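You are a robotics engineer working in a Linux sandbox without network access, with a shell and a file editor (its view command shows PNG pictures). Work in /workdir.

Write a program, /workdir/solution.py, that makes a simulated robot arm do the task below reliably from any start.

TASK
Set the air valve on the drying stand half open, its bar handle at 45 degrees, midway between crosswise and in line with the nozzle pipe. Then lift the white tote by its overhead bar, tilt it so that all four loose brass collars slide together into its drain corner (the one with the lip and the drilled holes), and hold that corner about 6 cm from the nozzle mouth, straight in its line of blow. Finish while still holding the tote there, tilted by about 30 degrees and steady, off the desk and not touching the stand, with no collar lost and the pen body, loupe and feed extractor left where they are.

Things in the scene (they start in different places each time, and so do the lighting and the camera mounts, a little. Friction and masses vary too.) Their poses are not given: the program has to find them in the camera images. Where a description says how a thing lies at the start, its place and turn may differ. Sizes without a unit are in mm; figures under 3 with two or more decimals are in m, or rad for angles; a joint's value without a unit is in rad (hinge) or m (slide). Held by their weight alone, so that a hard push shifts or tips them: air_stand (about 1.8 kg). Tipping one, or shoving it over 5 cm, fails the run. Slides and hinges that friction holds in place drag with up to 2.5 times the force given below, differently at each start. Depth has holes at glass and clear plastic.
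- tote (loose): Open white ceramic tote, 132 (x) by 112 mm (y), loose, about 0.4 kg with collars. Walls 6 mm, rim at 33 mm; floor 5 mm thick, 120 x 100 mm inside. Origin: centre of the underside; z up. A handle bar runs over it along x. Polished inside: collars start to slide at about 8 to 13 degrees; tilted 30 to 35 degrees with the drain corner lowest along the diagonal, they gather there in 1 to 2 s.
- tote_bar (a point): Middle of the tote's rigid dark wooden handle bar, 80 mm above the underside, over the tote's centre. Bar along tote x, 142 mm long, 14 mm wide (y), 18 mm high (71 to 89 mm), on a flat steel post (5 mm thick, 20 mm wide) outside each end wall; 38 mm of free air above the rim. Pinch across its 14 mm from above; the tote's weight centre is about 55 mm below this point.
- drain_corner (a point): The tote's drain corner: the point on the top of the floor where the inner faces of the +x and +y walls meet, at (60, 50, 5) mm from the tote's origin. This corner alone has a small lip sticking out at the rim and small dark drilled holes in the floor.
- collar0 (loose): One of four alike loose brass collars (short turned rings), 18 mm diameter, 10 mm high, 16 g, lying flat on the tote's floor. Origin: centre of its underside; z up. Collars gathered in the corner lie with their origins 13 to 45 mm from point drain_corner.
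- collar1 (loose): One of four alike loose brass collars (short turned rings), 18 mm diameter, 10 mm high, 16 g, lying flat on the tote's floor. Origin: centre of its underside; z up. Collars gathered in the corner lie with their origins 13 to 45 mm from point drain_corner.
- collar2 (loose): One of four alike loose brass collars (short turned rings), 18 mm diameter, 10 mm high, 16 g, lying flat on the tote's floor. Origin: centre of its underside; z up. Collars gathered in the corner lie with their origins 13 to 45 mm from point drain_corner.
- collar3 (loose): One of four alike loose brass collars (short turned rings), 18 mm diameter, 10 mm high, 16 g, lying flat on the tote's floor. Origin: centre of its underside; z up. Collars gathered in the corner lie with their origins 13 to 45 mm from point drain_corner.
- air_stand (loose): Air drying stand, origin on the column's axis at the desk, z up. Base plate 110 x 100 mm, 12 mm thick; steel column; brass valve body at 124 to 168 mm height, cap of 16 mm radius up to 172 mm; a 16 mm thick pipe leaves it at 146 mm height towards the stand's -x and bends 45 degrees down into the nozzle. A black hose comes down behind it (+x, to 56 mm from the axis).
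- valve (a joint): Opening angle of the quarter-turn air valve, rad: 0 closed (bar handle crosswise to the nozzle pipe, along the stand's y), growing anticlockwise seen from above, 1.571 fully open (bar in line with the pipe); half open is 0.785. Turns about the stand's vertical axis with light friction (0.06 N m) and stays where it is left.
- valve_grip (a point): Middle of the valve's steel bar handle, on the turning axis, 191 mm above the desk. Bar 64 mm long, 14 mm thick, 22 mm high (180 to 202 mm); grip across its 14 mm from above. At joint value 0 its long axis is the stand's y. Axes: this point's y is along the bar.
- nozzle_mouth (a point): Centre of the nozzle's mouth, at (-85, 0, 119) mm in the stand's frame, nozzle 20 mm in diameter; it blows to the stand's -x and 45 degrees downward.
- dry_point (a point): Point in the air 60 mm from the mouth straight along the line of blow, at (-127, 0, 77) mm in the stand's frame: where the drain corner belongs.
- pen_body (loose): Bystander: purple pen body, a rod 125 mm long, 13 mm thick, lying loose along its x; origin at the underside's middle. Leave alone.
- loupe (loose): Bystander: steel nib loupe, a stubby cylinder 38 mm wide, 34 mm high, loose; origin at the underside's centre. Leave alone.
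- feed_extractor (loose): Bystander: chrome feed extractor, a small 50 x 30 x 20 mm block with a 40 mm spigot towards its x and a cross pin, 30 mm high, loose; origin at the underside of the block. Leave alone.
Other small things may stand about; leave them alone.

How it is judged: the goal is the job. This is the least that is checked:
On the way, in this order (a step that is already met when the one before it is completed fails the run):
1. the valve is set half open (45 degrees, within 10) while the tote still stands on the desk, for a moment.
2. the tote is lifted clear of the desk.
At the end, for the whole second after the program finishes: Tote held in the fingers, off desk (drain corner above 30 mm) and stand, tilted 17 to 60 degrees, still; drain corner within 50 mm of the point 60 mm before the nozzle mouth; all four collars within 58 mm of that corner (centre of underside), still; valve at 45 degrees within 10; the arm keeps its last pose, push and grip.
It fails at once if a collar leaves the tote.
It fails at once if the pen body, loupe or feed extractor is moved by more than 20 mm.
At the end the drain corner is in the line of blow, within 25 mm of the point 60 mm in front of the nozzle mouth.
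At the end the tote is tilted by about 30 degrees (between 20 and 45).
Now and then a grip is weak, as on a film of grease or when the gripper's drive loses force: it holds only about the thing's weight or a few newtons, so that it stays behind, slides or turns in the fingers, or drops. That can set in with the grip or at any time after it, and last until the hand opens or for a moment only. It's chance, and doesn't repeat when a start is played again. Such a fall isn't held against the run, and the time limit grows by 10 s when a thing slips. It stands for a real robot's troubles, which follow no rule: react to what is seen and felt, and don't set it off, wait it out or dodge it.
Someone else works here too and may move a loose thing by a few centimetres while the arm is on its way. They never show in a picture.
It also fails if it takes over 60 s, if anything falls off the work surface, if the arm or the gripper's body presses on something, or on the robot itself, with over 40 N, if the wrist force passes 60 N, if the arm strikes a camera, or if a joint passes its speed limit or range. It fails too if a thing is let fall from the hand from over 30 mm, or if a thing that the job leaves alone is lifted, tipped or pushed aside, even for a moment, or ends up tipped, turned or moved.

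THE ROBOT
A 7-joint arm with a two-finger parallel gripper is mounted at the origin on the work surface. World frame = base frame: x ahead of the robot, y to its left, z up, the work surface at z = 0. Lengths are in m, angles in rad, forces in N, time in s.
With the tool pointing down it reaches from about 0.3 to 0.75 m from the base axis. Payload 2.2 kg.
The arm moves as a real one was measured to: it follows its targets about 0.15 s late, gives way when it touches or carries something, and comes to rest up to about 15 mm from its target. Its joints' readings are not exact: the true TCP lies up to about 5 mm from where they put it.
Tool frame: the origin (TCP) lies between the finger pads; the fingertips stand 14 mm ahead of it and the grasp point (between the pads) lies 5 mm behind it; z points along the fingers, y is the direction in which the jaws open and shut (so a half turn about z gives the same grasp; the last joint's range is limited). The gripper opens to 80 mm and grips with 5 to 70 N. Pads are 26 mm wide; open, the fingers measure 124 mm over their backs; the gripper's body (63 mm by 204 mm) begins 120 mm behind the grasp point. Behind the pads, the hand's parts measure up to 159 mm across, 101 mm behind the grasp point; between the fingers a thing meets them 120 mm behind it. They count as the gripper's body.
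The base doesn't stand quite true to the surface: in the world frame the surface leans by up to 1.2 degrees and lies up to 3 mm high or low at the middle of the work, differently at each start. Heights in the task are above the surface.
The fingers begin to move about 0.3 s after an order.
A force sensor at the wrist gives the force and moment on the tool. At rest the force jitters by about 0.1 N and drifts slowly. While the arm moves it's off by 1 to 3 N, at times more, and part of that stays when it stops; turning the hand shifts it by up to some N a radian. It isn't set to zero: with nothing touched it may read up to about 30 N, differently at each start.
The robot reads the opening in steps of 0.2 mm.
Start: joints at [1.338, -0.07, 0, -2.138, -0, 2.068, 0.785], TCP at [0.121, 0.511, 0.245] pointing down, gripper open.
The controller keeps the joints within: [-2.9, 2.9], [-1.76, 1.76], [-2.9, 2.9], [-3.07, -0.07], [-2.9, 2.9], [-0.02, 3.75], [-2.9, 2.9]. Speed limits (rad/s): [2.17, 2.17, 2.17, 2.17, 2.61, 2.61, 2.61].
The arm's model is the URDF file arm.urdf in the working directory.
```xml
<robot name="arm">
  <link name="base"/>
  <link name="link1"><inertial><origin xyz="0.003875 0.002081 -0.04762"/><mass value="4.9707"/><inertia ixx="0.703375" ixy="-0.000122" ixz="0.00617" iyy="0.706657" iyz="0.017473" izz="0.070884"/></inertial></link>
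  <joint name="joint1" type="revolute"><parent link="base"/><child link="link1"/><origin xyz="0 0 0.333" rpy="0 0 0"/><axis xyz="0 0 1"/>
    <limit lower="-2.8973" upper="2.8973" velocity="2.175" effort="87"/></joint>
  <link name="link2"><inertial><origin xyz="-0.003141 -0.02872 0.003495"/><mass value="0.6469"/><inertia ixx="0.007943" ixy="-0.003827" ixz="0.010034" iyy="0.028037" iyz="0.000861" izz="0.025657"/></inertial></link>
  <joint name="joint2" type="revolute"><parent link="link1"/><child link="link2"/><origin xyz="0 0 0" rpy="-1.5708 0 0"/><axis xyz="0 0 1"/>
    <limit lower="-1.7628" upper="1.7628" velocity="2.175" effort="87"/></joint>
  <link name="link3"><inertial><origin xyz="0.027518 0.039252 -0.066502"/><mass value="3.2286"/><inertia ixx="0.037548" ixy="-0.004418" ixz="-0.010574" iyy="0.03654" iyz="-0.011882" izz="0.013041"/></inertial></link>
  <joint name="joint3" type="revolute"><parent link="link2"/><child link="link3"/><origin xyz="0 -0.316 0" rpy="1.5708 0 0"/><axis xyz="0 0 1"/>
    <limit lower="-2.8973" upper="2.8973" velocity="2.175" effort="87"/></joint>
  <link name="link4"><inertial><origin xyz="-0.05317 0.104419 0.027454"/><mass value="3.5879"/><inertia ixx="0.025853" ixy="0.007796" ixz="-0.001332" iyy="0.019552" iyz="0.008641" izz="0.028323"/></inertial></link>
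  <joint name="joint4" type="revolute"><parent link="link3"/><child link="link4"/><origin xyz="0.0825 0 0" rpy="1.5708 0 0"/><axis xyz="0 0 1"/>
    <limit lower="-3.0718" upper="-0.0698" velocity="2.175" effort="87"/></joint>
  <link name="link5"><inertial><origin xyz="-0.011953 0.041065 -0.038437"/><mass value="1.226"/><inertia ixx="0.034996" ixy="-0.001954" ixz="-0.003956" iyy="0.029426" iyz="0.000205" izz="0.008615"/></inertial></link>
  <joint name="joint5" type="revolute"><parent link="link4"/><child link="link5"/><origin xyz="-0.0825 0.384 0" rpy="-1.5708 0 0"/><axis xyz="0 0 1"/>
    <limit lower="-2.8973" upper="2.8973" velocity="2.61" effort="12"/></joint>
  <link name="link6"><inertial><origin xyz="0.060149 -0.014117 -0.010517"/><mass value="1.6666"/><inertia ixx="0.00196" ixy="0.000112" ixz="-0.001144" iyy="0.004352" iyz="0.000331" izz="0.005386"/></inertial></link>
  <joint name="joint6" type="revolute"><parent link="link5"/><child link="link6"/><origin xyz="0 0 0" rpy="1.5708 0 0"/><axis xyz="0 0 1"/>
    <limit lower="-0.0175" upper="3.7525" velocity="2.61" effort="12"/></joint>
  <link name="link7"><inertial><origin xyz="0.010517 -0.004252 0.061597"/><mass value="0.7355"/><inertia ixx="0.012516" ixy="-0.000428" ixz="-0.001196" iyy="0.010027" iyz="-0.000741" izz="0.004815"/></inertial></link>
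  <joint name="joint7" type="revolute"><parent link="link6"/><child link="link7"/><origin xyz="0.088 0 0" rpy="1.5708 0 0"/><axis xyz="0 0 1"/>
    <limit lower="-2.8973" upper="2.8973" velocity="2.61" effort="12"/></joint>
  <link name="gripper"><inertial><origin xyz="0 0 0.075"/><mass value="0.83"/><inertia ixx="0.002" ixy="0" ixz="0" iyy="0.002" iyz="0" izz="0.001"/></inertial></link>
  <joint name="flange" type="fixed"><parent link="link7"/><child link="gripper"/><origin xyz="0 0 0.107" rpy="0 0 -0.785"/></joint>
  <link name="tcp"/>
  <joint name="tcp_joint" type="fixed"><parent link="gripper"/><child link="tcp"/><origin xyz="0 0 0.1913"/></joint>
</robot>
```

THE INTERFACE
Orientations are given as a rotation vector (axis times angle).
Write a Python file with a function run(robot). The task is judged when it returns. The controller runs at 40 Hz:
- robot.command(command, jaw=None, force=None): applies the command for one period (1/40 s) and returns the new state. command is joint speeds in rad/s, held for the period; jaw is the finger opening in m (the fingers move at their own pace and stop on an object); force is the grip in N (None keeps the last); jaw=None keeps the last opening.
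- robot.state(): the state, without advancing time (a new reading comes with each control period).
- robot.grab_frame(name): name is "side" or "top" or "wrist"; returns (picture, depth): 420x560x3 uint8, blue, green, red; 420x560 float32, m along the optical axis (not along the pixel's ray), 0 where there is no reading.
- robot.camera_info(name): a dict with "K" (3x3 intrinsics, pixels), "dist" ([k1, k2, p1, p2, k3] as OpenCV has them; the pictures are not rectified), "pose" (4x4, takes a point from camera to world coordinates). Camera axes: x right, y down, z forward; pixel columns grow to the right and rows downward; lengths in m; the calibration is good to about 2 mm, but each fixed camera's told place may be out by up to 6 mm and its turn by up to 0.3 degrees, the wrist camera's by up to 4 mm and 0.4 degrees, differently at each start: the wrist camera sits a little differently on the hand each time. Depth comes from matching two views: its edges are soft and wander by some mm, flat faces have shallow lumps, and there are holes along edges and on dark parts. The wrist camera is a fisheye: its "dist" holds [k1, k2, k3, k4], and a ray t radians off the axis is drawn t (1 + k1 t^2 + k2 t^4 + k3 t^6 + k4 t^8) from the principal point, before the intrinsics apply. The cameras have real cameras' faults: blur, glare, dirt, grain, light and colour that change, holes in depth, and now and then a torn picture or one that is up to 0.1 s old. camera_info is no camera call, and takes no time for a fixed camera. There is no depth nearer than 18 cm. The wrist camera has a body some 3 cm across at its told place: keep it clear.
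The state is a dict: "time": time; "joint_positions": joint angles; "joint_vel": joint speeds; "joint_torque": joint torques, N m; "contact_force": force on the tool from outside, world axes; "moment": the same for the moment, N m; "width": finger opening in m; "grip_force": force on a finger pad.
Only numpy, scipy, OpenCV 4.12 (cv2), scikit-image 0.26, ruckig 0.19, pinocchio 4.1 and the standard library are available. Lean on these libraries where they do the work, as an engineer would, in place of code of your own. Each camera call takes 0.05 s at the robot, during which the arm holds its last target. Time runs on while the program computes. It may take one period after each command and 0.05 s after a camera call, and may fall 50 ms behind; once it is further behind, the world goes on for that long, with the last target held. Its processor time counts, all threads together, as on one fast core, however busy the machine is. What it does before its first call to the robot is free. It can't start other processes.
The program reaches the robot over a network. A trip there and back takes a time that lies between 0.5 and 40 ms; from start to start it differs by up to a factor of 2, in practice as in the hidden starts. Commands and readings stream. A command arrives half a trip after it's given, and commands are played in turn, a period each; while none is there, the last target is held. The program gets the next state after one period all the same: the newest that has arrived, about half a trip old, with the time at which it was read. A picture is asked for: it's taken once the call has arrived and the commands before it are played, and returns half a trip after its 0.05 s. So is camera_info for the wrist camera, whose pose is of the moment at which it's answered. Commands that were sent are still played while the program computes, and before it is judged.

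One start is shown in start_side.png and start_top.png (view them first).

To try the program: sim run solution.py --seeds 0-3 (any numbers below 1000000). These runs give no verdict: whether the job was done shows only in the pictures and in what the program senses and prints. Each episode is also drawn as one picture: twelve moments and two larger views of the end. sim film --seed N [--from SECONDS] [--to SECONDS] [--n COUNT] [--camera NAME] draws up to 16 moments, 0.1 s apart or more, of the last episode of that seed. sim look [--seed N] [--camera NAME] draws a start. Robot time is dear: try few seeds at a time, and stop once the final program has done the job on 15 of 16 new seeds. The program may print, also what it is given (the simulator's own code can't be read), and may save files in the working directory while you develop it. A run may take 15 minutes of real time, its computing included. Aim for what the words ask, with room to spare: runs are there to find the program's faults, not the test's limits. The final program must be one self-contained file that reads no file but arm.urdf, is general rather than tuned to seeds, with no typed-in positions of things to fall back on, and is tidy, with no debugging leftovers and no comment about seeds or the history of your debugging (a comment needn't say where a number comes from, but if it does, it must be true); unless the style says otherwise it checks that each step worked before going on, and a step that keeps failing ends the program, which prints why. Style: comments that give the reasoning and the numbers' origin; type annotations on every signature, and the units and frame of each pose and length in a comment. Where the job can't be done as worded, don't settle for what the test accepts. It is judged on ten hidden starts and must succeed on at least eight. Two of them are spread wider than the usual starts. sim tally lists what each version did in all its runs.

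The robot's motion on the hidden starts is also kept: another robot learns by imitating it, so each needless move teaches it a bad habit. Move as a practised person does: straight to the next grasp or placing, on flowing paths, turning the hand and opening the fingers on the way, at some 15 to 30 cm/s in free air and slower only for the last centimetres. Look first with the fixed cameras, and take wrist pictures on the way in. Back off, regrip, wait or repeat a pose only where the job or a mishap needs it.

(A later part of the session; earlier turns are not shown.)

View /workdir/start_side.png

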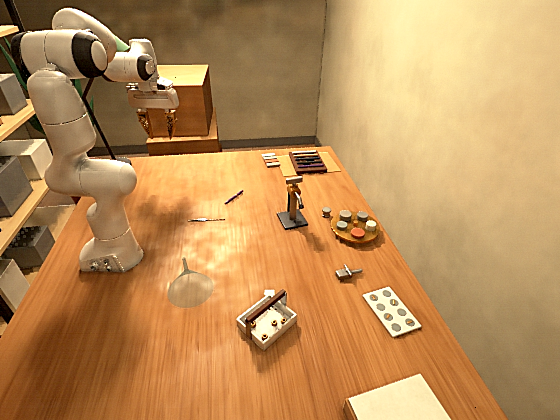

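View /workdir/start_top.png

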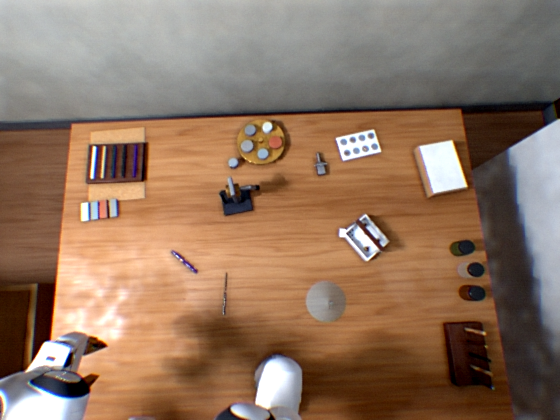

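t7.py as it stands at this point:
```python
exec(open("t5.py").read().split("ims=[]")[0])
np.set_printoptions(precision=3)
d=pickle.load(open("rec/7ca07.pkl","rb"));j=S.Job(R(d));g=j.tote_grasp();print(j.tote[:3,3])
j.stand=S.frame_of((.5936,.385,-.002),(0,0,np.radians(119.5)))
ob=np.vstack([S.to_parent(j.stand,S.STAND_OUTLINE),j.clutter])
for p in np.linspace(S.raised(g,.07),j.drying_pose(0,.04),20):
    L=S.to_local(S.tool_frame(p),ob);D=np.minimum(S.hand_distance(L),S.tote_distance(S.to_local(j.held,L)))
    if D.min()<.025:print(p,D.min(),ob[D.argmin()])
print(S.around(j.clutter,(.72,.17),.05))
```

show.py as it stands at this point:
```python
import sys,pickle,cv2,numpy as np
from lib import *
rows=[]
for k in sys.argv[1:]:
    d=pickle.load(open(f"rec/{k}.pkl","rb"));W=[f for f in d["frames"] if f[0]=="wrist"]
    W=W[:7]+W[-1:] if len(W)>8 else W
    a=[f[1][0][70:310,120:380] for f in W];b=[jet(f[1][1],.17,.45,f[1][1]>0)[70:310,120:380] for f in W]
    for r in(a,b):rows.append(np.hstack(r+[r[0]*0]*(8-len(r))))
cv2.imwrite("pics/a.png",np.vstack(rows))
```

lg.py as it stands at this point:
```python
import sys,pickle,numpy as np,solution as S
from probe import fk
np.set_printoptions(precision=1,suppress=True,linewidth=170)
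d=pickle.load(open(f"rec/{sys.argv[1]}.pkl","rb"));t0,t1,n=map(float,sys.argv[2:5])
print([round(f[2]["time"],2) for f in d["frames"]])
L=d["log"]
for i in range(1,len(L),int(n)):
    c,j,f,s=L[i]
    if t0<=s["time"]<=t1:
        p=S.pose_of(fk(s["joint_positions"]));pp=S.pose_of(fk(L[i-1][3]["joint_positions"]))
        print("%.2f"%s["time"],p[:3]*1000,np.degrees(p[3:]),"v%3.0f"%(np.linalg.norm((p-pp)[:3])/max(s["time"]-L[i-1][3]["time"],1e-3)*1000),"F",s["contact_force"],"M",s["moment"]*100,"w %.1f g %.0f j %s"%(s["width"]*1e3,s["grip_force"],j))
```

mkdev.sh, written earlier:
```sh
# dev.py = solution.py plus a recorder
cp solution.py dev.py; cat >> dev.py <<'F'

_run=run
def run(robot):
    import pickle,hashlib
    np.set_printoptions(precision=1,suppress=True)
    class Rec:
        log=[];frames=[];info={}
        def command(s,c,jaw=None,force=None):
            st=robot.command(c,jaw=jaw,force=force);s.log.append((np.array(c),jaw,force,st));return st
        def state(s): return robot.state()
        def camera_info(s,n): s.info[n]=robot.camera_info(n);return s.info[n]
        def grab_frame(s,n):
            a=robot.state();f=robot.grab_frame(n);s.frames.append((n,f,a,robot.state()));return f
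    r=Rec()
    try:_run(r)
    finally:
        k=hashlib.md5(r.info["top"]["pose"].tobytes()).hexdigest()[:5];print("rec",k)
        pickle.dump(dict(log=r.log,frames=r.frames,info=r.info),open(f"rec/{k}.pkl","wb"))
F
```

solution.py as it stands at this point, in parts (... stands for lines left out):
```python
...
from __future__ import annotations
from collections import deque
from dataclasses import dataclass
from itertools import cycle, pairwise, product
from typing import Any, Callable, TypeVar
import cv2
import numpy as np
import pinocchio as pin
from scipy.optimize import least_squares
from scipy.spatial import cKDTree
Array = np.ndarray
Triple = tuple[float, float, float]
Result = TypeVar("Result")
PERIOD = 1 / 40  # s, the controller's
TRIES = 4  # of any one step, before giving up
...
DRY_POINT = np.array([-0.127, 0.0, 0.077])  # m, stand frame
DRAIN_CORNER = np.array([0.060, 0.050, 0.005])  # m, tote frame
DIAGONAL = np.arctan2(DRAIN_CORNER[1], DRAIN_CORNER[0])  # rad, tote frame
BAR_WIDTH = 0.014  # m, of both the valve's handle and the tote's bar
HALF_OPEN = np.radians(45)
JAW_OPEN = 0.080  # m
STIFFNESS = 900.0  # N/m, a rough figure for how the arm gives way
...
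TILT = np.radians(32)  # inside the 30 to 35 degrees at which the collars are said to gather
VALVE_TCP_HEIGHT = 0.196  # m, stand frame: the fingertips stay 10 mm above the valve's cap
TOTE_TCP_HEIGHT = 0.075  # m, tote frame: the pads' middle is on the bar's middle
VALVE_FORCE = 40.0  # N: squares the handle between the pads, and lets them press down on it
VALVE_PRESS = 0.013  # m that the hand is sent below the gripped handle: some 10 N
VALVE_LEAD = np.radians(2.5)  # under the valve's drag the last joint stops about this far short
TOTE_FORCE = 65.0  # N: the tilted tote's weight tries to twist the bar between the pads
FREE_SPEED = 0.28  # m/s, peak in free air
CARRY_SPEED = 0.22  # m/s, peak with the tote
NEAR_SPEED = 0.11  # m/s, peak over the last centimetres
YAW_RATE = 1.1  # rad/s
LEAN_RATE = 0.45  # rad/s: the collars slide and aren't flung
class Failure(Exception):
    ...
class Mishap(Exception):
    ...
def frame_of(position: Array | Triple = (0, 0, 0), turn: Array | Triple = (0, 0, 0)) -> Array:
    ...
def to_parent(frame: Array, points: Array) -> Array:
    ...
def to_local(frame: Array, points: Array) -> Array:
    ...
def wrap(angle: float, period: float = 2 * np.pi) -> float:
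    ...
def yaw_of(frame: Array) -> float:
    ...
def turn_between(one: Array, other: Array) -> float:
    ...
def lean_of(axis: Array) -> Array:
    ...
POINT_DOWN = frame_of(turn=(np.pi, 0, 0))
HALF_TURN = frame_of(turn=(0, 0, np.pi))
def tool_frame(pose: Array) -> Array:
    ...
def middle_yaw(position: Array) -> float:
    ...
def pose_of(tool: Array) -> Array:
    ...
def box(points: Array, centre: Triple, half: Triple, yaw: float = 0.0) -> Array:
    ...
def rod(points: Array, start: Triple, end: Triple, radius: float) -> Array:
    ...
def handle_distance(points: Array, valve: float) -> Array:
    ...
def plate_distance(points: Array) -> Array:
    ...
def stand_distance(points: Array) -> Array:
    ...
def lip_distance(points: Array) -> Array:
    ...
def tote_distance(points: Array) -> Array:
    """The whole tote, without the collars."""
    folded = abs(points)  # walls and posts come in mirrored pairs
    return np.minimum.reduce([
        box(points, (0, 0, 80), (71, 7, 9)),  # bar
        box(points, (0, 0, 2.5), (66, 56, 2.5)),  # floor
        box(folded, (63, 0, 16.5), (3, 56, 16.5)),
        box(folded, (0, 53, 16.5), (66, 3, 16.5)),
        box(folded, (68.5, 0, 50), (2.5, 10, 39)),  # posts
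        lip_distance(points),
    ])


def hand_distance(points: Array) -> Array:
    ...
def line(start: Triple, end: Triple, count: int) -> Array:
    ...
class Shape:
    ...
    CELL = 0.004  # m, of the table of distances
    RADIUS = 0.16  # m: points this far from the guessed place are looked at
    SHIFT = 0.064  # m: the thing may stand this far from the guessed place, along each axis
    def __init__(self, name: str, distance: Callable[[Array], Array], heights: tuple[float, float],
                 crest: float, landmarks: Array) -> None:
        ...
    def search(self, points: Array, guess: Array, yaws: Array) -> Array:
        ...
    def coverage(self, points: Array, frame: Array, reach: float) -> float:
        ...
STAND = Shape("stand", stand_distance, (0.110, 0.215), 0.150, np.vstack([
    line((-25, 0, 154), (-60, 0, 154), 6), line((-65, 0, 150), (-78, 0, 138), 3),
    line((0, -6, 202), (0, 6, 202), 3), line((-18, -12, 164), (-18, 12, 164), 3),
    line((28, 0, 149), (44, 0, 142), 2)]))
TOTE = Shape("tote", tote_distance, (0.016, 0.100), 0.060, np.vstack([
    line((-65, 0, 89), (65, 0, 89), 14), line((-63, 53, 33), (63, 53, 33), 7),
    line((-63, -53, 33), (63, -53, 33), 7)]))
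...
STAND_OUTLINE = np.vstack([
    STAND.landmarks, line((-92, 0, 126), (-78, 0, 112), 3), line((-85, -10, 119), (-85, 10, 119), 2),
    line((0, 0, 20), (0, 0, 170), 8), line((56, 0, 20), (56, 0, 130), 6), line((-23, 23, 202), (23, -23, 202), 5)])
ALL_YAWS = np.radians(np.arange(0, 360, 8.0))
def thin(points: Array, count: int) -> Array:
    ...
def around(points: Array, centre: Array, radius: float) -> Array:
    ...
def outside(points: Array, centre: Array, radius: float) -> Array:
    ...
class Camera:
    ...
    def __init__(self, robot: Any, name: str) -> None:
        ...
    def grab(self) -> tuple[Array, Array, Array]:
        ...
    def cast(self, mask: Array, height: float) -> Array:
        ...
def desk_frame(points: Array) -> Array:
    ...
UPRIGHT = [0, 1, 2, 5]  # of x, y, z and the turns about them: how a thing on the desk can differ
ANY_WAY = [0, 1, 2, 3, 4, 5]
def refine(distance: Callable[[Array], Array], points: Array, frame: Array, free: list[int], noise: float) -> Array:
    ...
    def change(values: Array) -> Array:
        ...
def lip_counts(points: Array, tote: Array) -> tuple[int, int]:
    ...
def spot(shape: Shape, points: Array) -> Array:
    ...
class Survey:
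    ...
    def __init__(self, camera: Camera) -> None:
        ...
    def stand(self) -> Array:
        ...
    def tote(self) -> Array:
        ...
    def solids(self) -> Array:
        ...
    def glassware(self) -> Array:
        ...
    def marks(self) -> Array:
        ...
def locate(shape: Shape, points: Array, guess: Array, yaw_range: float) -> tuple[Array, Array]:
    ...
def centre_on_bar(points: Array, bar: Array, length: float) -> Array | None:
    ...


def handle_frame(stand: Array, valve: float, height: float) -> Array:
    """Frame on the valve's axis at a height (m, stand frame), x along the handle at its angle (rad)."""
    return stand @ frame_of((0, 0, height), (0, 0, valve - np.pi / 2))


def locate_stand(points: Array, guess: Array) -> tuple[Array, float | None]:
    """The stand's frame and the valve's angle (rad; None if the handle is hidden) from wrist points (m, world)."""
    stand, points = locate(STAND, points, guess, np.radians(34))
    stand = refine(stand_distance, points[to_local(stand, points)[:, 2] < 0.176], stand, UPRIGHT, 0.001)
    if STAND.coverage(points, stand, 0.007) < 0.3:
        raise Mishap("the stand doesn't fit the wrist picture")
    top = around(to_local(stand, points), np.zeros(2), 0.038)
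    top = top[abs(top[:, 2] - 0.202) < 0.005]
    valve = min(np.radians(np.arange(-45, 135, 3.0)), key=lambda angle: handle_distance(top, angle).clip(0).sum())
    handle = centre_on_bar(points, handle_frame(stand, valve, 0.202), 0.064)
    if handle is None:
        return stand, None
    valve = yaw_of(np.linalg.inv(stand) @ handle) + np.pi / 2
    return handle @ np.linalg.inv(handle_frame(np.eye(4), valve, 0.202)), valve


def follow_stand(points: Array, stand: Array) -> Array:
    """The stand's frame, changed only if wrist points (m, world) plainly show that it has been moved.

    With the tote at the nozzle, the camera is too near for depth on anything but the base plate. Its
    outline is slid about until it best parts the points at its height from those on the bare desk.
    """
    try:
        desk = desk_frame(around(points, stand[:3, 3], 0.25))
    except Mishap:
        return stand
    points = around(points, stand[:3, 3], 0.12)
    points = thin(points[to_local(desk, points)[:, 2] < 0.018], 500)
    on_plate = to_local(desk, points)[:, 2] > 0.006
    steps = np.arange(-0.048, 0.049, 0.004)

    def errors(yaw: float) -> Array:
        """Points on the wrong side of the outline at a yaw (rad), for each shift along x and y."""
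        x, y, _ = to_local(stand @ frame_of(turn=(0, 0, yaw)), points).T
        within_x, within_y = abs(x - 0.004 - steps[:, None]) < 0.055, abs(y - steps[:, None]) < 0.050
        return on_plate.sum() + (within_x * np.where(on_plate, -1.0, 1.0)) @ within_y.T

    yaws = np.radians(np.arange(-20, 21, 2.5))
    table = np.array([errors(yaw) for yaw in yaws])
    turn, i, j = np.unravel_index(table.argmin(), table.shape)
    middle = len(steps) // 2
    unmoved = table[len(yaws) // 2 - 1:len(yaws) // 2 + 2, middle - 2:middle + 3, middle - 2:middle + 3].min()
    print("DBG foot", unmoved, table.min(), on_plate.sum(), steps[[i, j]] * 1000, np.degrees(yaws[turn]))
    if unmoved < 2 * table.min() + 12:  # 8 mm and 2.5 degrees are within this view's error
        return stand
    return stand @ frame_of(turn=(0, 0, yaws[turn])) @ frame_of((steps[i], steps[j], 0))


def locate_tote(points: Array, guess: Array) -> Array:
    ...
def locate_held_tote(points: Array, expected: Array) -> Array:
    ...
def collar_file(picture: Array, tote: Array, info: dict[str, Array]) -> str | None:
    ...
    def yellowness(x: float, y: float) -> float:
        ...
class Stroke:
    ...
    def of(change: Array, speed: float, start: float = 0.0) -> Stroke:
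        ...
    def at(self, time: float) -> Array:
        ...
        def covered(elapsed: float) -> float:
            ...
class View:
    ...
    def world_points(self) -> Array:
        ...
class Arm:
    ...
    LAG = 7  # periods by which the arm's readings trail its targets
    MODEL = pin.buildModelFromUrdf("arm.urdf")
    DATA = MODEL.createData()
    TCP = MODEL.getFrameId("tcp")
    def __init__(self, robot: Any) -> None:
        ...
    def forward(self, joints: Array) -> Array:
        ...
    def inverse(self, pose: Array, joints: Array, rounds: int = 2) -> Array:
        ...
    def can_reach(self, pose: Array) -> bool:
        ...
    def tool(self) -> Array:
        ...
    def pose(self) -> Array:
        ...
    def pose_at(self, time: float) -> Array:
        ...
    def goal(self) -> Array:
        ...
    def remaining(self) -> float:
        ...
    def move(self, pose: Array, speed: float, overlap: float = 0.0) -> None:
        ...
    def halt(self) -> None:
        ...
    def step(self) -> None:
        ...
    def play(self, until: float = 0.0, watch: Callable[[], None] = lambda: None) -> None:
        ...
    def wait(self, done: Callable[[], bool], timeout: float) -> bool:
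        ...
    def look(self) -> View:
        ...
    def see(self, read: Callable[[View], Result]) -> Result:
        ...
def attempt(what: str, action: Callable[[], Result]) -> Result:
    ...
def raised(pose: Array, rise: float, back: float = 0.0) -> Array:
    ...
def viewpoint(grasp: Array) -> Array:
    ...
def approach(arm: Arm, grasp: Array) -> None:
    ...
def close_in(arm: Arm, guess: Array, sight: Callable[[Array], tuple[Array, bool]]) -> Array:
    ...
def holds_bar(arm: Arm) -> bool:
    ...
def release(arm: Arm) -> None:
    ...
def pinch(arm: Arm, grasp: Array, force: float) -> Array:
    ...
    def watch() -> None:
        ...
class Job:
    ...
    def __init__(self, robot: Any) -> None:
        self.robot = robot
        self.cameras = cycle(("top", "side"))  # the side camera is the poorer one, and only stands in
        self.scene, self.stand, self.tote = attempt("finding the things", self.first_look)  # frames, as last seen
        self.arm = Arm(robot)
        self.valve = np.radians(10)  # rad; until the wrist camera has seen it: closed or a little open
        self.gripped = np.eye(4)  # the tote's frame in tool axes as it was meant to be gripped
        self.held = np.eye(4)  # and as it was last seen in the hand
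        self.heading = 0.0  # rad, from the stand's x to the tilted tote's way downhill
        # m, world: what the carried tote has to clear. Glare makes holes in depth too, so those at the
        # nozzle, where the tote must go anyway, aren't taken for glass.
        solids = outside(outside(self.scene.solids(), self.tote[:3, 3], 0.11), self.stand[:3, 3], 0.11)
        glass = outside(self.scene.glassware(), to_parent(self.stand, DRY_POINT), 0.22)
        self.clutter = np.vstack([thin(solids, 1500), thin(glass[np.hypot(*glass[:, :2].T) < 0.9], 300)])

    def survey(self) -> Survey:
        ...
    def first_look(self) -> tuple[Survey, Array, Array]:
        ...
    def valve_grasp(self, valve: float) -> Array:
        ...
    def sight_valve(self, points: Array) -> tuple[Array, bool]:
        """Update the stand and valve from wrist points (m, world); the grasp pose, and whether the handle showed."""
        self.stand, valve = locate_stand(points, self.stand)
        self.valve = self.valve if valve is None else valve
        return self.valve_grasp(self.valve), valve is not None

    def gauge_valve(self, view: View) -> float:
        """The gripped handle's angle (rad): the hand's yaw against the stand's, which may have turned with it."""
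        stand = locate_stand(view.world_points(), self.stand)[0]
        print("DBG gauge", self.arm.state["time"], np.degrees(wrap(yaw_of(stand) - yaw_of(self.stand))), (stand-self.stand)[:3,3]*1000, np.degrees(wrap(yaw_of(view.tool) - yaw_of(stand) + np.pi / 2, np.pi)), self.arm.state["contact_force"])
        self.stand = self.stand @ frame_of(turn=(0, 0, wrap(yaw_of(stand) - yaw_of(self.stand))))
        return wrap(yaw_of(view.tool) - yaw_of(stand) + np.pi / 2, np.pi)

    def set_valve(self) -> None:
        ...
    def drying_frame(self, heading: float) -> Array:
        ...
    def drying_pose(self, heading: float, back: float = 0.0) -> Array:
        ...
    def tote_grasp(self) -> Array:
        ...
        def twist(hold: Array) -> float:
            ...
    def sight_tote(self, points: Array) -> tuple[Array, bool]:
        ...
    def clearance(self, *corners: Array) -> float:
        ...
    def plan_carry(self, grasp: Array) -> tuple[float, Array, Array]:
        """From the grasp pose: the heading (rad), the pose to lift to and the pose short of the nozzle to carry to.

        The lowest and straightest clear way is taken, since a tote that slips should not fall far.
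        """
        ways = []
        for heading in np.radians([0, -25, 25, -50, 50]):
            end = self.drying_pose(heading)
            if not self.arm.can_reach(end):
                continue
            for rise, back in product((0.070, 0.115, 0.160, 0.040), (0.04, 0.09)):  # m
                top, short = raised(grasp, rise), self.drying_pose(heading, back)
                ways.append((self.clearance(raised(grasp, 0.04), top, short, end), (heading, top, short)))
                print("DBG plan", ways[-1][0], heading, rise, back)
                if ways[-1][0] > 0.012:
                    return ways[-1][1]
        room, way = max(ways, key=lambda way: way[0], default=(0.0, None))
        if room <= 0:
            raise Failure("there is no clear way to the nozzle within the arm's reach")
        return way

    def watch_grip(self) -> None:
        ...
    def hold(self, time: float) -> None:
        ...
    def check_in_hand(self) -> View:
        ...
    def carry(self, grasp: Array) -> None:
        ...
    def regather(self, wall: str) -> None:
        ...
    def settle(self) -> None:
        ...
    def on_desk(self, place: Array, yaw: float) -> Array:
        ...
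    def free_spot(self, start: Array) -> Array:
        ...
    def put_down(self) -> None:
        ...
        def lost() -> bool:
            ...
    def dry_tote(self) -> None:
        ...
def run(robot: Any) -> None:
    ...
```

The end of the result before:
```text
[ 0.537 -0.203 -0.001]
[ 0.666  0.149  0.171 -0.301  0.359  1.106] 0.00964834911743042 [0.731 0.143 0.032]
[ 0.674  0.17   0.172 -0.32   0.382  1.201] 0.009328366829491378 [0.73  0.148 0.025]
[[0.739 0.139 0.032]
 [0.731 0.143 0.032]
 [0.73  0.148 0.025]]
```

```bash
cd /workdir; python - <<'E'
exec(open("ed.py").read())
rep("folded = abs(points)  # walls","folded = np.c_[abs(points[:, :2]), points[:, 2]]  # walls")
rep('''def locate_stand(points: Array, guess: Array) -> tuple[Array, float | None]:
    """The stand's frame and the valve's angle (rad; None if the handle is hidden) from wrist points (m, world)."""
    stand, points = locate(STAND, points, guess, np.radians(34))''','''def locate_stand(points: Array, guess: Array, yaw_range: float) -> tuple[Array, float | None]:
    """The stand's frame, within yaw_range (rad) of a guessed one, and the valve's angle (rad; None if
    the handle is hidden), from wrist points (m, world)."""
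    stand, points = locate(STAND, points, guess, yaw_range)''')
rep("self.stand, valve = locate_stand(points, self.stand)","self.stand, valve = locate_stand(points, self.stand, self.yaw_doubt)\n        self.yaw_doubt = np.radians(34)")
rep("locate_stand(view.world_points(), self.stand)[0]","locate_stand(view.world_points(), self.stand, np.radians(17))[0]")
rep("        self.valve = np.radians(10)","        # rad that the stand's yaw may be out: from the side, the nozzle and the hose look alike.\n        self.yaw_doubt = np.radians(34) if self.scene.camera.name == \"top\" else np.pi\n        self.valve = np.radians(10)")
rep("if unmoved < 2 * table.min() + 12:","if unmoved < 2 * table.min() + 10:")
rep("ways[-1][0] > 0.012","ways[-1][0] > 0.015")
save()
E
python t7.py; sh mkdev.sh; sim run dev.py --seeds 10-15
```

```text
[ 0.537 -0.203 -0.001]
[[0.739 0.139 0.032]
 [0.731 0.143 0.032]
 [0.73  0.148 0.025]]
seed 10: ran (22.62 s, 0.07 s of it while the program computed)
  peaks (forces smoothed over 0.04 s; joint_speed as a share of its limit): {'wrist_N': 17.03, 'joint_speed': 0.44}
  printed:
    DBG seen 3.0 [-4.6  0.2 -0.8] [-0.1  0.2 -5.1] True
    DBG pull [ 0.7 -2.4 -2.4] [2.7 6.7 2.7] [ 3.  -0.7 -1.8]
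    setting the valve: the stand doesn't fit the wrist picture
    DBG seen 8.1833 [ 0.3  1.9 -0. ] [ 0.3 -0.7 37. ] True
    DBG seen 9.1917 [-1.6 -2.1 -0.1] [0.  0.1 0. ] True
    DBG pull [ 0.2 -0.3 -1.7] [2.2 8.6 3.4] [ 4.5  0.3 -1.2]
    setting the valve: the stand doesn't fit the wrist picture
    DBG seen 13.6 [-0.7  0.5  0.3] [-0.1  0.2 -7.8] True
    DBG pull [-1.3 -2.3  1.9] [0.6 6.9 6.4] [ 1.6 -1.2  1.9]
    setting the valve: the stand doesn't fit the wrist picture
    DBG seen 18.0333 [-1.2  0.9  0.2] [ 0.  -0.2  7.4] True
    DBG pull [-0.8 -1.2  0.6] [1.  7.5 6.1] [ 2.4 -0.6  2. ]
    setting the valve: the stand doesn't fit the wrist picture
    Stopped: setting the valve went wrong 4 times.
    rec e265f
seed 11: ran (22.18 s, 0.06 s of it while the program computed)
  peaks (forces smoothed over 0.04 s; joint_speed as a share of its limit): {'wrist_N': 16.09, 'joint_speed': 0.45}
  printed:
    DBG seen 2.325 [ 4.6 -2.5 -3.6] [-0.4 -0.1  0.7] True
    DBG pull [-0.3 -0.5  0.1] [-4.9  2.  -2.5] [ 3.4  1.6 -0.1]
    setting the valve: the stand doesn't fit the wrist picture
    DBG seen 7.65 [ 1.4 -0.3 -0.1] [ 0.1  0.7 41.1] True
    DBG seen 8.7417 [ 0.5 -1.6 -0. ] [-0.1 -0.2  0.1] True
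    DBG pull [ 1.1  0.8 -2.2] [-3.3  3.1 -4.6] [1.6 2.  0.4]
    setting the valve: the stand doesn't fit the wrist picture
    DBG seen 13.1417 [ 0.2 -0.   0.3] [-0.1 -0.1 -7.5] True
    DBG pull [-1.5 -1.8  3.5] [-5.7  0.6  0.4] [0.9 1.8 2. ]
    setting the valve: the stand doesn't fit the wrist picture
    DBG seen 17.6167 [ 0.5 -0.2  0. ] [0.  0.1 7.4] True
    DBG pull [-0.4 -0.3  0.6] [-4.6  2.2 -1.6] [1.  1.5 2. ]
    setting the valve: the stand doesn't fit the wrist picture
    Stopped: setting the valve went wrong 4 times.
    rec 39e71
seed 12: ran (23.0 s, 0.06 s of it while the program computed)
  peaks (forces smoothed over 0.04 s; joint_speed as a share of its limit): {'wrist_N': 13.16, 'joint_speed': 0.45}
  printed:
    DBG seen 2.7167 [ -6.4 -10.3   3.2] [ 0. -0. -6.] True
    DBG pull [ 0.5 -0.4 -0.3] [ 2.4  6.8 -2.1] [ 3.6  1.2 -2.2]
    setting the valve: the stand doesn't fit the wrist picture
    DBG seen 8.25 [ 0.1  1.3 -0.4] [-0.3  0.6 45.4] True
    DBG seen 9.4167 [-1.5 -0.5 -0. ] [0.  0.1 1. ] True
    DBG pull [-0.1 -1.6  0.6] [ 1.8  4.9 -0.6] [4.9 4.6 1.7]
    setting the valve: the stand doesn't fit the wrist picture
    DBG seen 13.825 [-0.6  0.   0.4] [ 0.  -0.1 -7.3] True
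    DBG pull [-1.4 -0.4 -0.3] [ 0.2  6.  -1.9] [4.8 2.3 1.5]
    setting the valve: the stand doesn't fit the wrist picture
    DBG seen 18.375 [ 0.7  0.6 -0.1] [-0.   0.1  7.4] True
    DBG pull [-0.8 -0.9  0.1] [ 1.1  5.6 -1.2] [4.8 3.8 1.3]
    setting the valve: the stand doesn't fit the wrist picture
    Stopped: setting the valve went wrong 4 times.
    rec 7ca07
seed 13: ran (23.59 s, 0.08 s of it while the program computed)
  peaks (forces smoothed over 0.04 s; joint_speed as a share of its limit): {'wrist_N': 14.53, 'joint_speed': 0.43}; upsets: ['air_stand was moved 32 mm at 2.3 s']
  printed:
    DBG seen 3.0167 [-21.7 -38.4  -0.5] [-0.2  0.1  3.3] True
    DBG seen 3.8583 [-0.4  1.3 -0.4] [ 0.1 -0.  -1.6] True
    DBG pull [ 0.  -1.   0.9] [-0.6 10.9  4.2] [6.4 3.4 1.2]
    setting the valve: the stand doesn't fit the wrist picture
    DBG seen 8.9917 [ 1.3 -0.3  0.1] [ 0.1 -0.2 32.3] True
    DBG seen 9.9333 [-0.6 -0.1 -0.1] [ 0.1 -0.  -0.1] True
    DBG pull [-1.  -0.   0.7] [-2.  11.4  3.8] [2.4 3.2 1.4]
    setting the valve: the stand doesn't fit the wrist picture
    DBG seen 14.4167 [ 0.7 -0.2  0.2] [ 0.   0.  -8.6] True
    DBG pull [-1.7 -0.6  2.1] [-2.5 10.9  5.5] [1.4 1.1 1.9]
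    setting the valve: the stand doesn't fit the wrist picture
    DBG seen 18.975 [ 1.  -0.9  0.1] [-0. -0.  9.] True
    DBG pull [-1.7 -0.6  2.1] [-3.1 10.9  5.6] [1.4 2.  1.8]
    setting the valve: the stand doesn't fit the wrist picture
    Stopped: setting the valve went wrong 4 times.
    rec 27a28
seed 14: ran (22.17 s, 0.06 s of it while the program computed)
  peaks (forces smoothed over 0.04 s; joint_speed as a share of its limit): {'wrist_N': 15.42, 'joint_speed': 0.42}
  printed:
    DBG seen 3.0583 [ -0.7 -15.5  -0.4] [0.2 0.1 5.8] True
    DBG pull [ 0.4  0.3 -1.3] [ 3.2  3.3 -2.5] [ 2.6  1.2 -2.1]
    setting the valve: the stand doesn't fit the wrist picture
    DBG seen 8.025 [ 1.  -0.1  0.7] [ 0.1  0.2 30.6] True
    DBG seen 8.9333 [-0.3 -1.2  0. ] [0.  0.1 0.6] True
    DBG pull [-0.   0.6  0.5] [ 3.2  2.9 -0.8] [ 2.9  0.9 -2.3]
    setting the valve: the stand doesn't fit the wrist picture
    DBG seen 13.15 [ 1.5 -0.   0.1] [-0.  -0.  -5.2] True
    DBG pull [-0.9 -0.4 -0.8] [ 2.6  2.2 -2.4] [ 1.2 -0.8 -1. ]
    setting the valve: the stand doesn't fit the wrist picture
    DBG seen 17.6 [ 0.9 -0.5  0.1] [0.  0.  7.4] True
    DBG pull [-2.2 -1.5  0.6] [ 1.1  1.2 -0.8] [0.6 1.1 1.1]
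    setting the valve: the stand doesn't fit the wrist picture
    Stopped: setting the valve went wrong 4 times.
    rec 6f846
seed 15: ran (22.39 s, 0.05 s of it while the program computed)
  peaks (forces smoothed over 0.04 s; joint_speed as a share of its limit): {'wrist_N': 13.19, 'joint_speed': 0.43}
  printed:
    DBG seen 3.0333 [-0.4 -4.2 11.3] [-0.1  0.3  1.6] True
    DBG pull [ 0.3 -2.3 -0.1] [-0.4 -3.9  2.1] [ 4.1 -1.3  0.7]
    setting the valve: the stand doesn't fit the wrist picture
    DBG seen 7.9917 [0.5 1.9 0.1] [-0.2 -0.4 30.9] True
    DBG seen 8.9083 [-3.2 -2.4 -0.1] [-0.1  0.2 -1. ] True
    DBG pull [-1.3 -2.6  0.3] [-2.2 -3.8  3.2] [4.7 0.4 1.9]
    setting the valve: the stand doesn't fit the wrist picture
    DBG seen 13.3167 [-1.8  0.1  0.4] [ 0.   0.  -6.7] True
    DBG pull [-3.  -3.6  1. ] [-4.  -5.   3.9] [ 3.1 -1.8  1.9]
    setting the valve: the stand doesn't fit the wrist picture
    DBG seen 17.7167 [ 0.1  1.5 -0.3] [-0.  -0.   6.3] True
    DBG pull [-1.7 -3.1  1.1] [-2.9 -4.6  3.6] [4.  0.1 2. ]
    setting the valve: the stand doesn't fit the wrist picture
    Stopped: setting the valve went wrong 4 times.
    rec 99eae
seed 10 drawn, picture: /workdir/pics/film_24_10.png
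seed 11 drawn, picture: /workdir/pics/film_24_11.png
seed 12 drawn, picture: /workdir/pics/film_24_12.png
seed 13 drawn, picture: /workdir/pics/film_24_13.png
seed 14 drawn, picture: /workdir/pics/film_24_14.png
seed 15 drawn, picture: /workdir/pics/film_24_15.png
6 run
```

```bash
cd /workdir; python show.py e265f 7ca07 6f846; python lg.py 99eae 2.6 8 3
```

View /workdir/pics/a.png

```text
[0.0, 2.94, 5.78, 5.9, 6.02, 7.89, 8.82, 11.33, 11.45, 11.57, 13.22, 15.77, 15.88, 16.0, 17.62, 20.29, 20.42, 20.53]
2.62 [600.3 220.6 263.7] [-0.5 -2.  23.7] v161 F [-0.6 -2.5  2.5] M [ 2.5 -7.7 -1.9] w 79.9 g 0 j 0.08
2.69 [608.4 217.5 263.1] [-0.4 -1.8 22.7] v 95 F [ 0.3 -2.   2.5] M [  2.1 -10.8  -2.5] w 79.9 g 0 j 0.08
2.77 [612.6 217.5 262. ] [-0.2 -1.5 22.1] v 46 F [-0.2 -1.7  2.5] M [ 6.4 -9.2 -3.1] w 79.9 g 0 j 0.08
2.84 [613.6 219.8 259.3] [ 0.1 -1.1 21.7] v 60 F [-0.3 -1.9  3. ] M [13.3 -6.5 -1.2] w 79.9 g 0 j 0.08
2.92 [612.6 222.6 253.9] [ 0.2 -0.6 21.5] v 91 F [-0.9 -1.8  2.1] M [13.8  8.  -3. ] w 79.9 g 0 j 0.08
3.08 [609.9 224.8 240.3] [ 0.4  0.6 21.2] v 63 F [-0.6 -1.8  1.4] M [16.7 -1.1 -2.3] w 79.9 g 0 j 0.08
3.16 [609.6 224.5 237.7] [ 0.5  0.8 21.1] v 21 F [-0.4 -1.7  1.5] M [15.  -4.5 -2.7] w 79.9 g 0 j 0.08
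3.23 [609.8 224.2 237.5] [ 0.5  0.8 21.1] v  5 F [-0.6 -1.5  2.5] M [15.1 -3.4 -1.6] w 79.9 g 0 j 0.08
3.31 [609.8 224.1 237.6] [ 0.6  0.8 21. ] v  0 F [-0.6 -1.7  2.1] M [13.2 -3.9 -2.7] w 79.9 g 0 j 0.0
3.38 [609.7 224.1 237.3] [ 0.7  0.8 21. ] v  7 F [-0.5 -1.6  2.7] M [16.  -7.  -0.3] w 79.9 g 0 j 0.0
3.46 [609.7 224.3 235.6] [ 0.7  0.9 21. ] v 35 F [-1.1 -1.6  3.4] M [12.8 -1.6 -0.2] w 79.9 g 0 j 0.0
3.53 [611.2 224.7 230.8] [ 0.8  0.9 21. ] v 84 F [-1.2 -1.6  2.8] M [14.2 -3.5 -1.3] w 79.9 g 0 j 0.0
3.61 [613.9 225.5 222.9] [ 0.8  0.9 20.9] v123 F [-1.3 -0.9  3.2] M [14.5 -4.1 -0.4] w 79.9 g 0 j 0.0
3.68 [617.  226.1 213.5] [ 0.8  0.9 21. ] v133 F [-1.3 -1.2  1.7] M [14.6 -5.7 -1.9] w 75.3 g 0 j 0.0
3.76 [620.1 226.7 205.2] [ 0.7  0.9 21.1] v107 F [-1.2 -1.3  1.5] M [14.6 -6.2 -1.2] w 68.3 g 0 j 0.0
3.83 [623.2 227.3 200.3] [ 0.7  0.7 21.4] v 64 F [-0.9 -1.6  1. ] M [14.9 -8.8 -0.5] w 61.1 g 0 j 0.0
3.91 [625.9 228.  199. ] [ 0.8  0.5 21.6] v 35 F [-0.4 -1.4  1.5] M [13.6 -7.1 -0.1] w 53.5 g 0 j 0.0
3.98 [627.9 228.7 200.3] [ 0.8  0.3 22. ] v 35 F [-0.6 -2.   2.2] M [13.3 -7.6 -0.3] w 46.0 g 0 j 0.0
4.06 [629.6 229.3 202.4] [ 0.8 -0.  22.3] v 36 F [-0.9 -1.7  2.5] M [12.5 -4.4 -1.8] w 38.6 g 0 j 0.0
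4.13 [630.8 229.9 204.1] [ 0.9 -0.2 22.6] v 24 F [-0.8 -1.8  2.4] M [13.4 -4.9  0.3] w 31.0 g 0 j 0.0
4.21 [631.4 230.2 204.9] [ 0.9 -0.3 22.8] v  9 F [-0.7 -1.6  2.3] M [11.6 -4.3 -1.1] w 23.5 g 0 j 0.0
4.28 [632.2 228.5 205.1] [ 0.9 -0.3 22.9] v 39 F [-0.2 -5.4  1. ] M [-93.2 -31.3  -2.2] w 16.1 g 1 j 0.0
4.36 [632.5 227.6 205. ] [ 1.  -0.3 22.9] v  7 F [-0.4 -3.9  2.1] M [-60.8 -22.3 -12.5] w 11.8 g 40 j 0.0
4.43 [632.5 227.6 205. ] [ 1.  -0.3 22.9] v  0 F [-0.3 -4.2  1.7] M [-69.3 -25.7 -12.3] w 11.8 g 40 j 0.0
4.51 [632.5 227.6 205. ] [ 1.  -0.3 22.9] v  0 F [-0.3 -4.1  1.5] M [-65.7 -25.5 -11.2] w 11.8 g 40 j 0.0
4.58 [632.5 227.6 205. ] [ 1.  -0.3 22.9] v  0 F [-0.3 -4.2  1.5] M [-65.9 -25.5 -12.1] w 11.8 g 40 j 0.0
4.66 [632.5 227.5 204.9] [ 1.  -0.3 22.9] v  1 F [-0.8 -3.8  3.4] M [-58.9  -8.  -10.6] w 11.8 g 40 j 0.0
4.73 [632.5 227.5 204.7] [ 1.  -0.3 22.9] v  3 F [-1.  -3.3  6.4] M [-41.9   0.1 -10.3] w 11.8 g 40 j 0.0
4.81 [632.4 227.4 204.6] [ 1.  -0.3 22.9] v  2 F [-1.8 -3.   9.6] M [-28.8  22.9 -11.6] w 11.8 g 40 j 0.0
4.88 [632.4 227.4 204.5] [ 1.  -0.3 23. ] v  1 F [-1.8 -3.  11.6] M [-31.5  37.4 -13.5] w 11.8 g 40 j 0.0
4.96 [632.4 227.4 204.5] [ 1.  -0.3 23.7] v  1 F [-1.7 -3.4 12.1] M [-41.   34.1 -15.8] w 11.8 g 40 j 0.0
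5.03 [632.4 227.5 204.5] [ 1.1 -0.4 25.4] v  1 F [-1.6 -3.7 13.1] M [-51.2  38.3 -15.1] w 11.8 g 40 j 0.0
5.11 [632.3 227.6 204.4] [ 1.3 -0.5 28.3] v  2 F [-2.4 -4.  13.6] M [-56.7  46.3 -14.8] w 11.8 g 40 j 0.0
5.18 [632.3 227.7 204.4] [ 1.4 -0.6 32.1] v  2 F [-2.4 -3.7 13.4] M [-58.3  59.6 -14. ] w 11.8 g 40 j 0.0
5.26 [632.3 227.8 204.4] [ 1.5 -0.7 36.3] v  2 F [-2.5 -4.1 13.7] M [-68.   76.3 -11.8] w 11.8 g 40 j 0.0
5.33 [632.2 227.9 204.4] [ 1.6 -0.9 40.8] v  2 F [-3.6 -3.9 13.2] M [-76.7  94.7  -9.7] w 11.8 g 40 j 0.0
5.41 [632.2 228.1 204.4] [ 1.6 -1.  44.8] v  2 F [-4.2 -4.3 13.8] M [-88.  120.3  -6.7] w 11.8 g 40 j 0.0
5.48 [632.1 228.2 204.4] [ 1.6 -1.2 48. ] v  1 F [-5.7 -4.5 14.1] M [-97.9 136.3  -4.9] w 11.8 g 40 j 0.0
5.56 [632.1 228.2 204.4] [ 1.6 -1.2 50.2] v  1 F [-5.7 -4.3 13.5] M [-104.1  145.7   -4.5] w 11.8 g 40 j 0.0
5.63 [632.1 228.3 204.4] [ 1.6 -1.3 51.8] v  1 F [-5.9 -4.3 13.3] M [-109.9  155.1   -5.5] w 11.8 g 40 j 0.0
5.71 [632.  228.3 204.4] [ 1.5 -1.3 52.8] v  1 F [-6. -5. 14.] M [-109.3  154.5   -3.5] w 11.8 g 40 j 0.0
5.78 [632.  228.3 204.4] [ 1.5 -1.3 53.5] v  0 F [-6.2 -4.7 13.9] M [-109.4  152.6   -4. ] w 11.8 g 40 j 0.0
6.14 [632.  228.3 204.4] [ 1.5 -1.3 53.9] v  0 F [-6.3 -4.8 13.9] M [-107.1  155.1   -3.4] w 11.8 g 40 j 0.08
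6.22 [632.  228.3 204.4] [ 1.5 -1.3 53.9] v  0 F [-6.2 -4.8 14. ] M [-108.3  156.2   -5.1] w 11.8 g 40 j 0.08
6.29 [632.  228.3 204.4] [ 1.5 -1.3 53.9] v  0 F [-6.3 -4.9 14. ] M [-109.1  156.    -4.6] w 11.8 g 40 j 0.08
6.37 [632.  228.3 204.4] [ 1.5 -1.3 53.9] v  0 F [-6.2 -4.9 13.9] M [-107.1  157.4   -5.1] w 11.8 g 40 j 0.08
6.44 [632.  228.3 204.5] [ 1.5 -1.3 53.9] v  3 F [-6.4 -4.8 12.8] M [-106.9  156.8   -2.4] w 11.8 g 40 j 0.08
6.52 [632.  228.4 204.5] [ 1.5 -1.3 53.9] v  2 F [-1.3 -1.4  2.6] M [6.9 8.4 3.3] w 14.5 g 0 j 0.08
6.59 [631.9 228.6 204.1] [ 1.5 -1.3 53.8] v  7 F [-0.9 -1.3  2.3] M [ 3.6 -3.   2.4] w 20.9 g 0 j 0.08
6.67 [632.1 228.9 204.2] [ 1.5 -1.3 53.7] v  9 F [-1.1 -1.2  2.2] M [ 6.3 -2.2  3.8] w 28.2 g 0 j 0.08
6.74 [632.6 229.1 204.8] [ 1.5 -1.4 53.3] v  8 F [-0.7 -1.3  2.5] M [ 6.3 -3.4  1.8] w 35.6 g 0 j 0.08
6.82 [632.6 229.2 204.9] [ 1.5 -1.4 52.9] v  3 F [-0.9 -1.   2.3] M [ 3.7 -1.5  2.3] w 43.3 g 0 j 0.08
6.89 [632.8 229.6 205.3] [ 1.5 -1.4 52.5] v 13 F [-1.2 -1.2  2.1] M [2.3 3.6 1.8] w 50.7 g 0 j 0.08
6.97 [634.3 230.6 207.5] [ 1.4 -1.6 52.1] v 53 F [-1.5 -0.8  1.6] M [ 1.9  4.7 -0.2] w 58.1 g 0 j 0.08
7.04 [636.7 232.1 212.8] [ 1.2 -1.9 51.9] v 95 F [-1.  -1.2  1.6] M [ 5.1 -1.   1.6] w 65.7 g 0 j 0.08
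7.12 [638.2 233.2 222.1] [ 1.1 -2.1 51.7] v141 F [-0.3 -0.8  1.4] M [ 5.5 -1.9  3. ] w 73.2 g 0 j 0.08
7.19 [638.5 233.7 234.1] [ 1.1 -2.2 51.6] v166 F [ 0.1 -1.3  1.8] M [ 5.8 -1.9  0.8] w 78.5 g 0 j 0.08
7.27 [637.7 233.6 245.8] [ 1.1 -2.2 51.6] v147 F [-0.9 -1.8  3.6] M [ 4.5 -3.2  1.7] w 79.8 g 0 j 0.08
7.34 [635.9 233.1 254.1] [ 1.1 -2.1 51.2] v 94 F [-0.7 -0.9  3.9] M [ 6.  -2.2  4.1] w 79.9 g 0 j 0.08
7.42 [633.4 232.2 257.5] [ 1.3 -1.9 50.1] v 45 F [-0.6 -1.2  3. ] M [4.9 1.7 3.6] w 79.9 g 0 j 0.08
7.49 [631.3 231.6 257.6] [ 1.5 -1.5 47.9] v 28 F [-0.5 -1.2  3. ] M [ 4.3 -1.3  3.4] w 79.9 g 0 j 0.08
7.57 [629.3 231.3 255.6] [ 1.7 -1.1 44.6] v 44 F [-1.1 -1.6  2.8] M [ 8.2 -5.5  2.3] w 79.9 g 0 j 0.08
7.64 [626.4 230.6 253.1] [ 1.9 -0.6 40.5] v 53 F [-0.6 -1.8  1.5] M [ 9.9 -6.3  2.4] w 79.9 g 0 j 0.08
7.72 [622.8 229.5 251.6] [ 2.  -0.2 36.1] v 54 F [-0.5 -1.7  1.9] M [ 9.8 -7.6  0.5] w 79.9 g 0 j 0.08
7.79 [619.  228.1 251.3] [ 2.   0.2 31.8] v 56 F [-0.4 -1.9  2.5] M [10.4 -6.8 -0.5] w 79.9 g 0 j 0.08
7.87 [615.2 226.7 251.8] [ 2.   0.5 28. ] v 54 F [ 0.  -2.9  2.3] M [ 9.9 -5.2 -4.9] w 79.9 g 0 j 0.08
```

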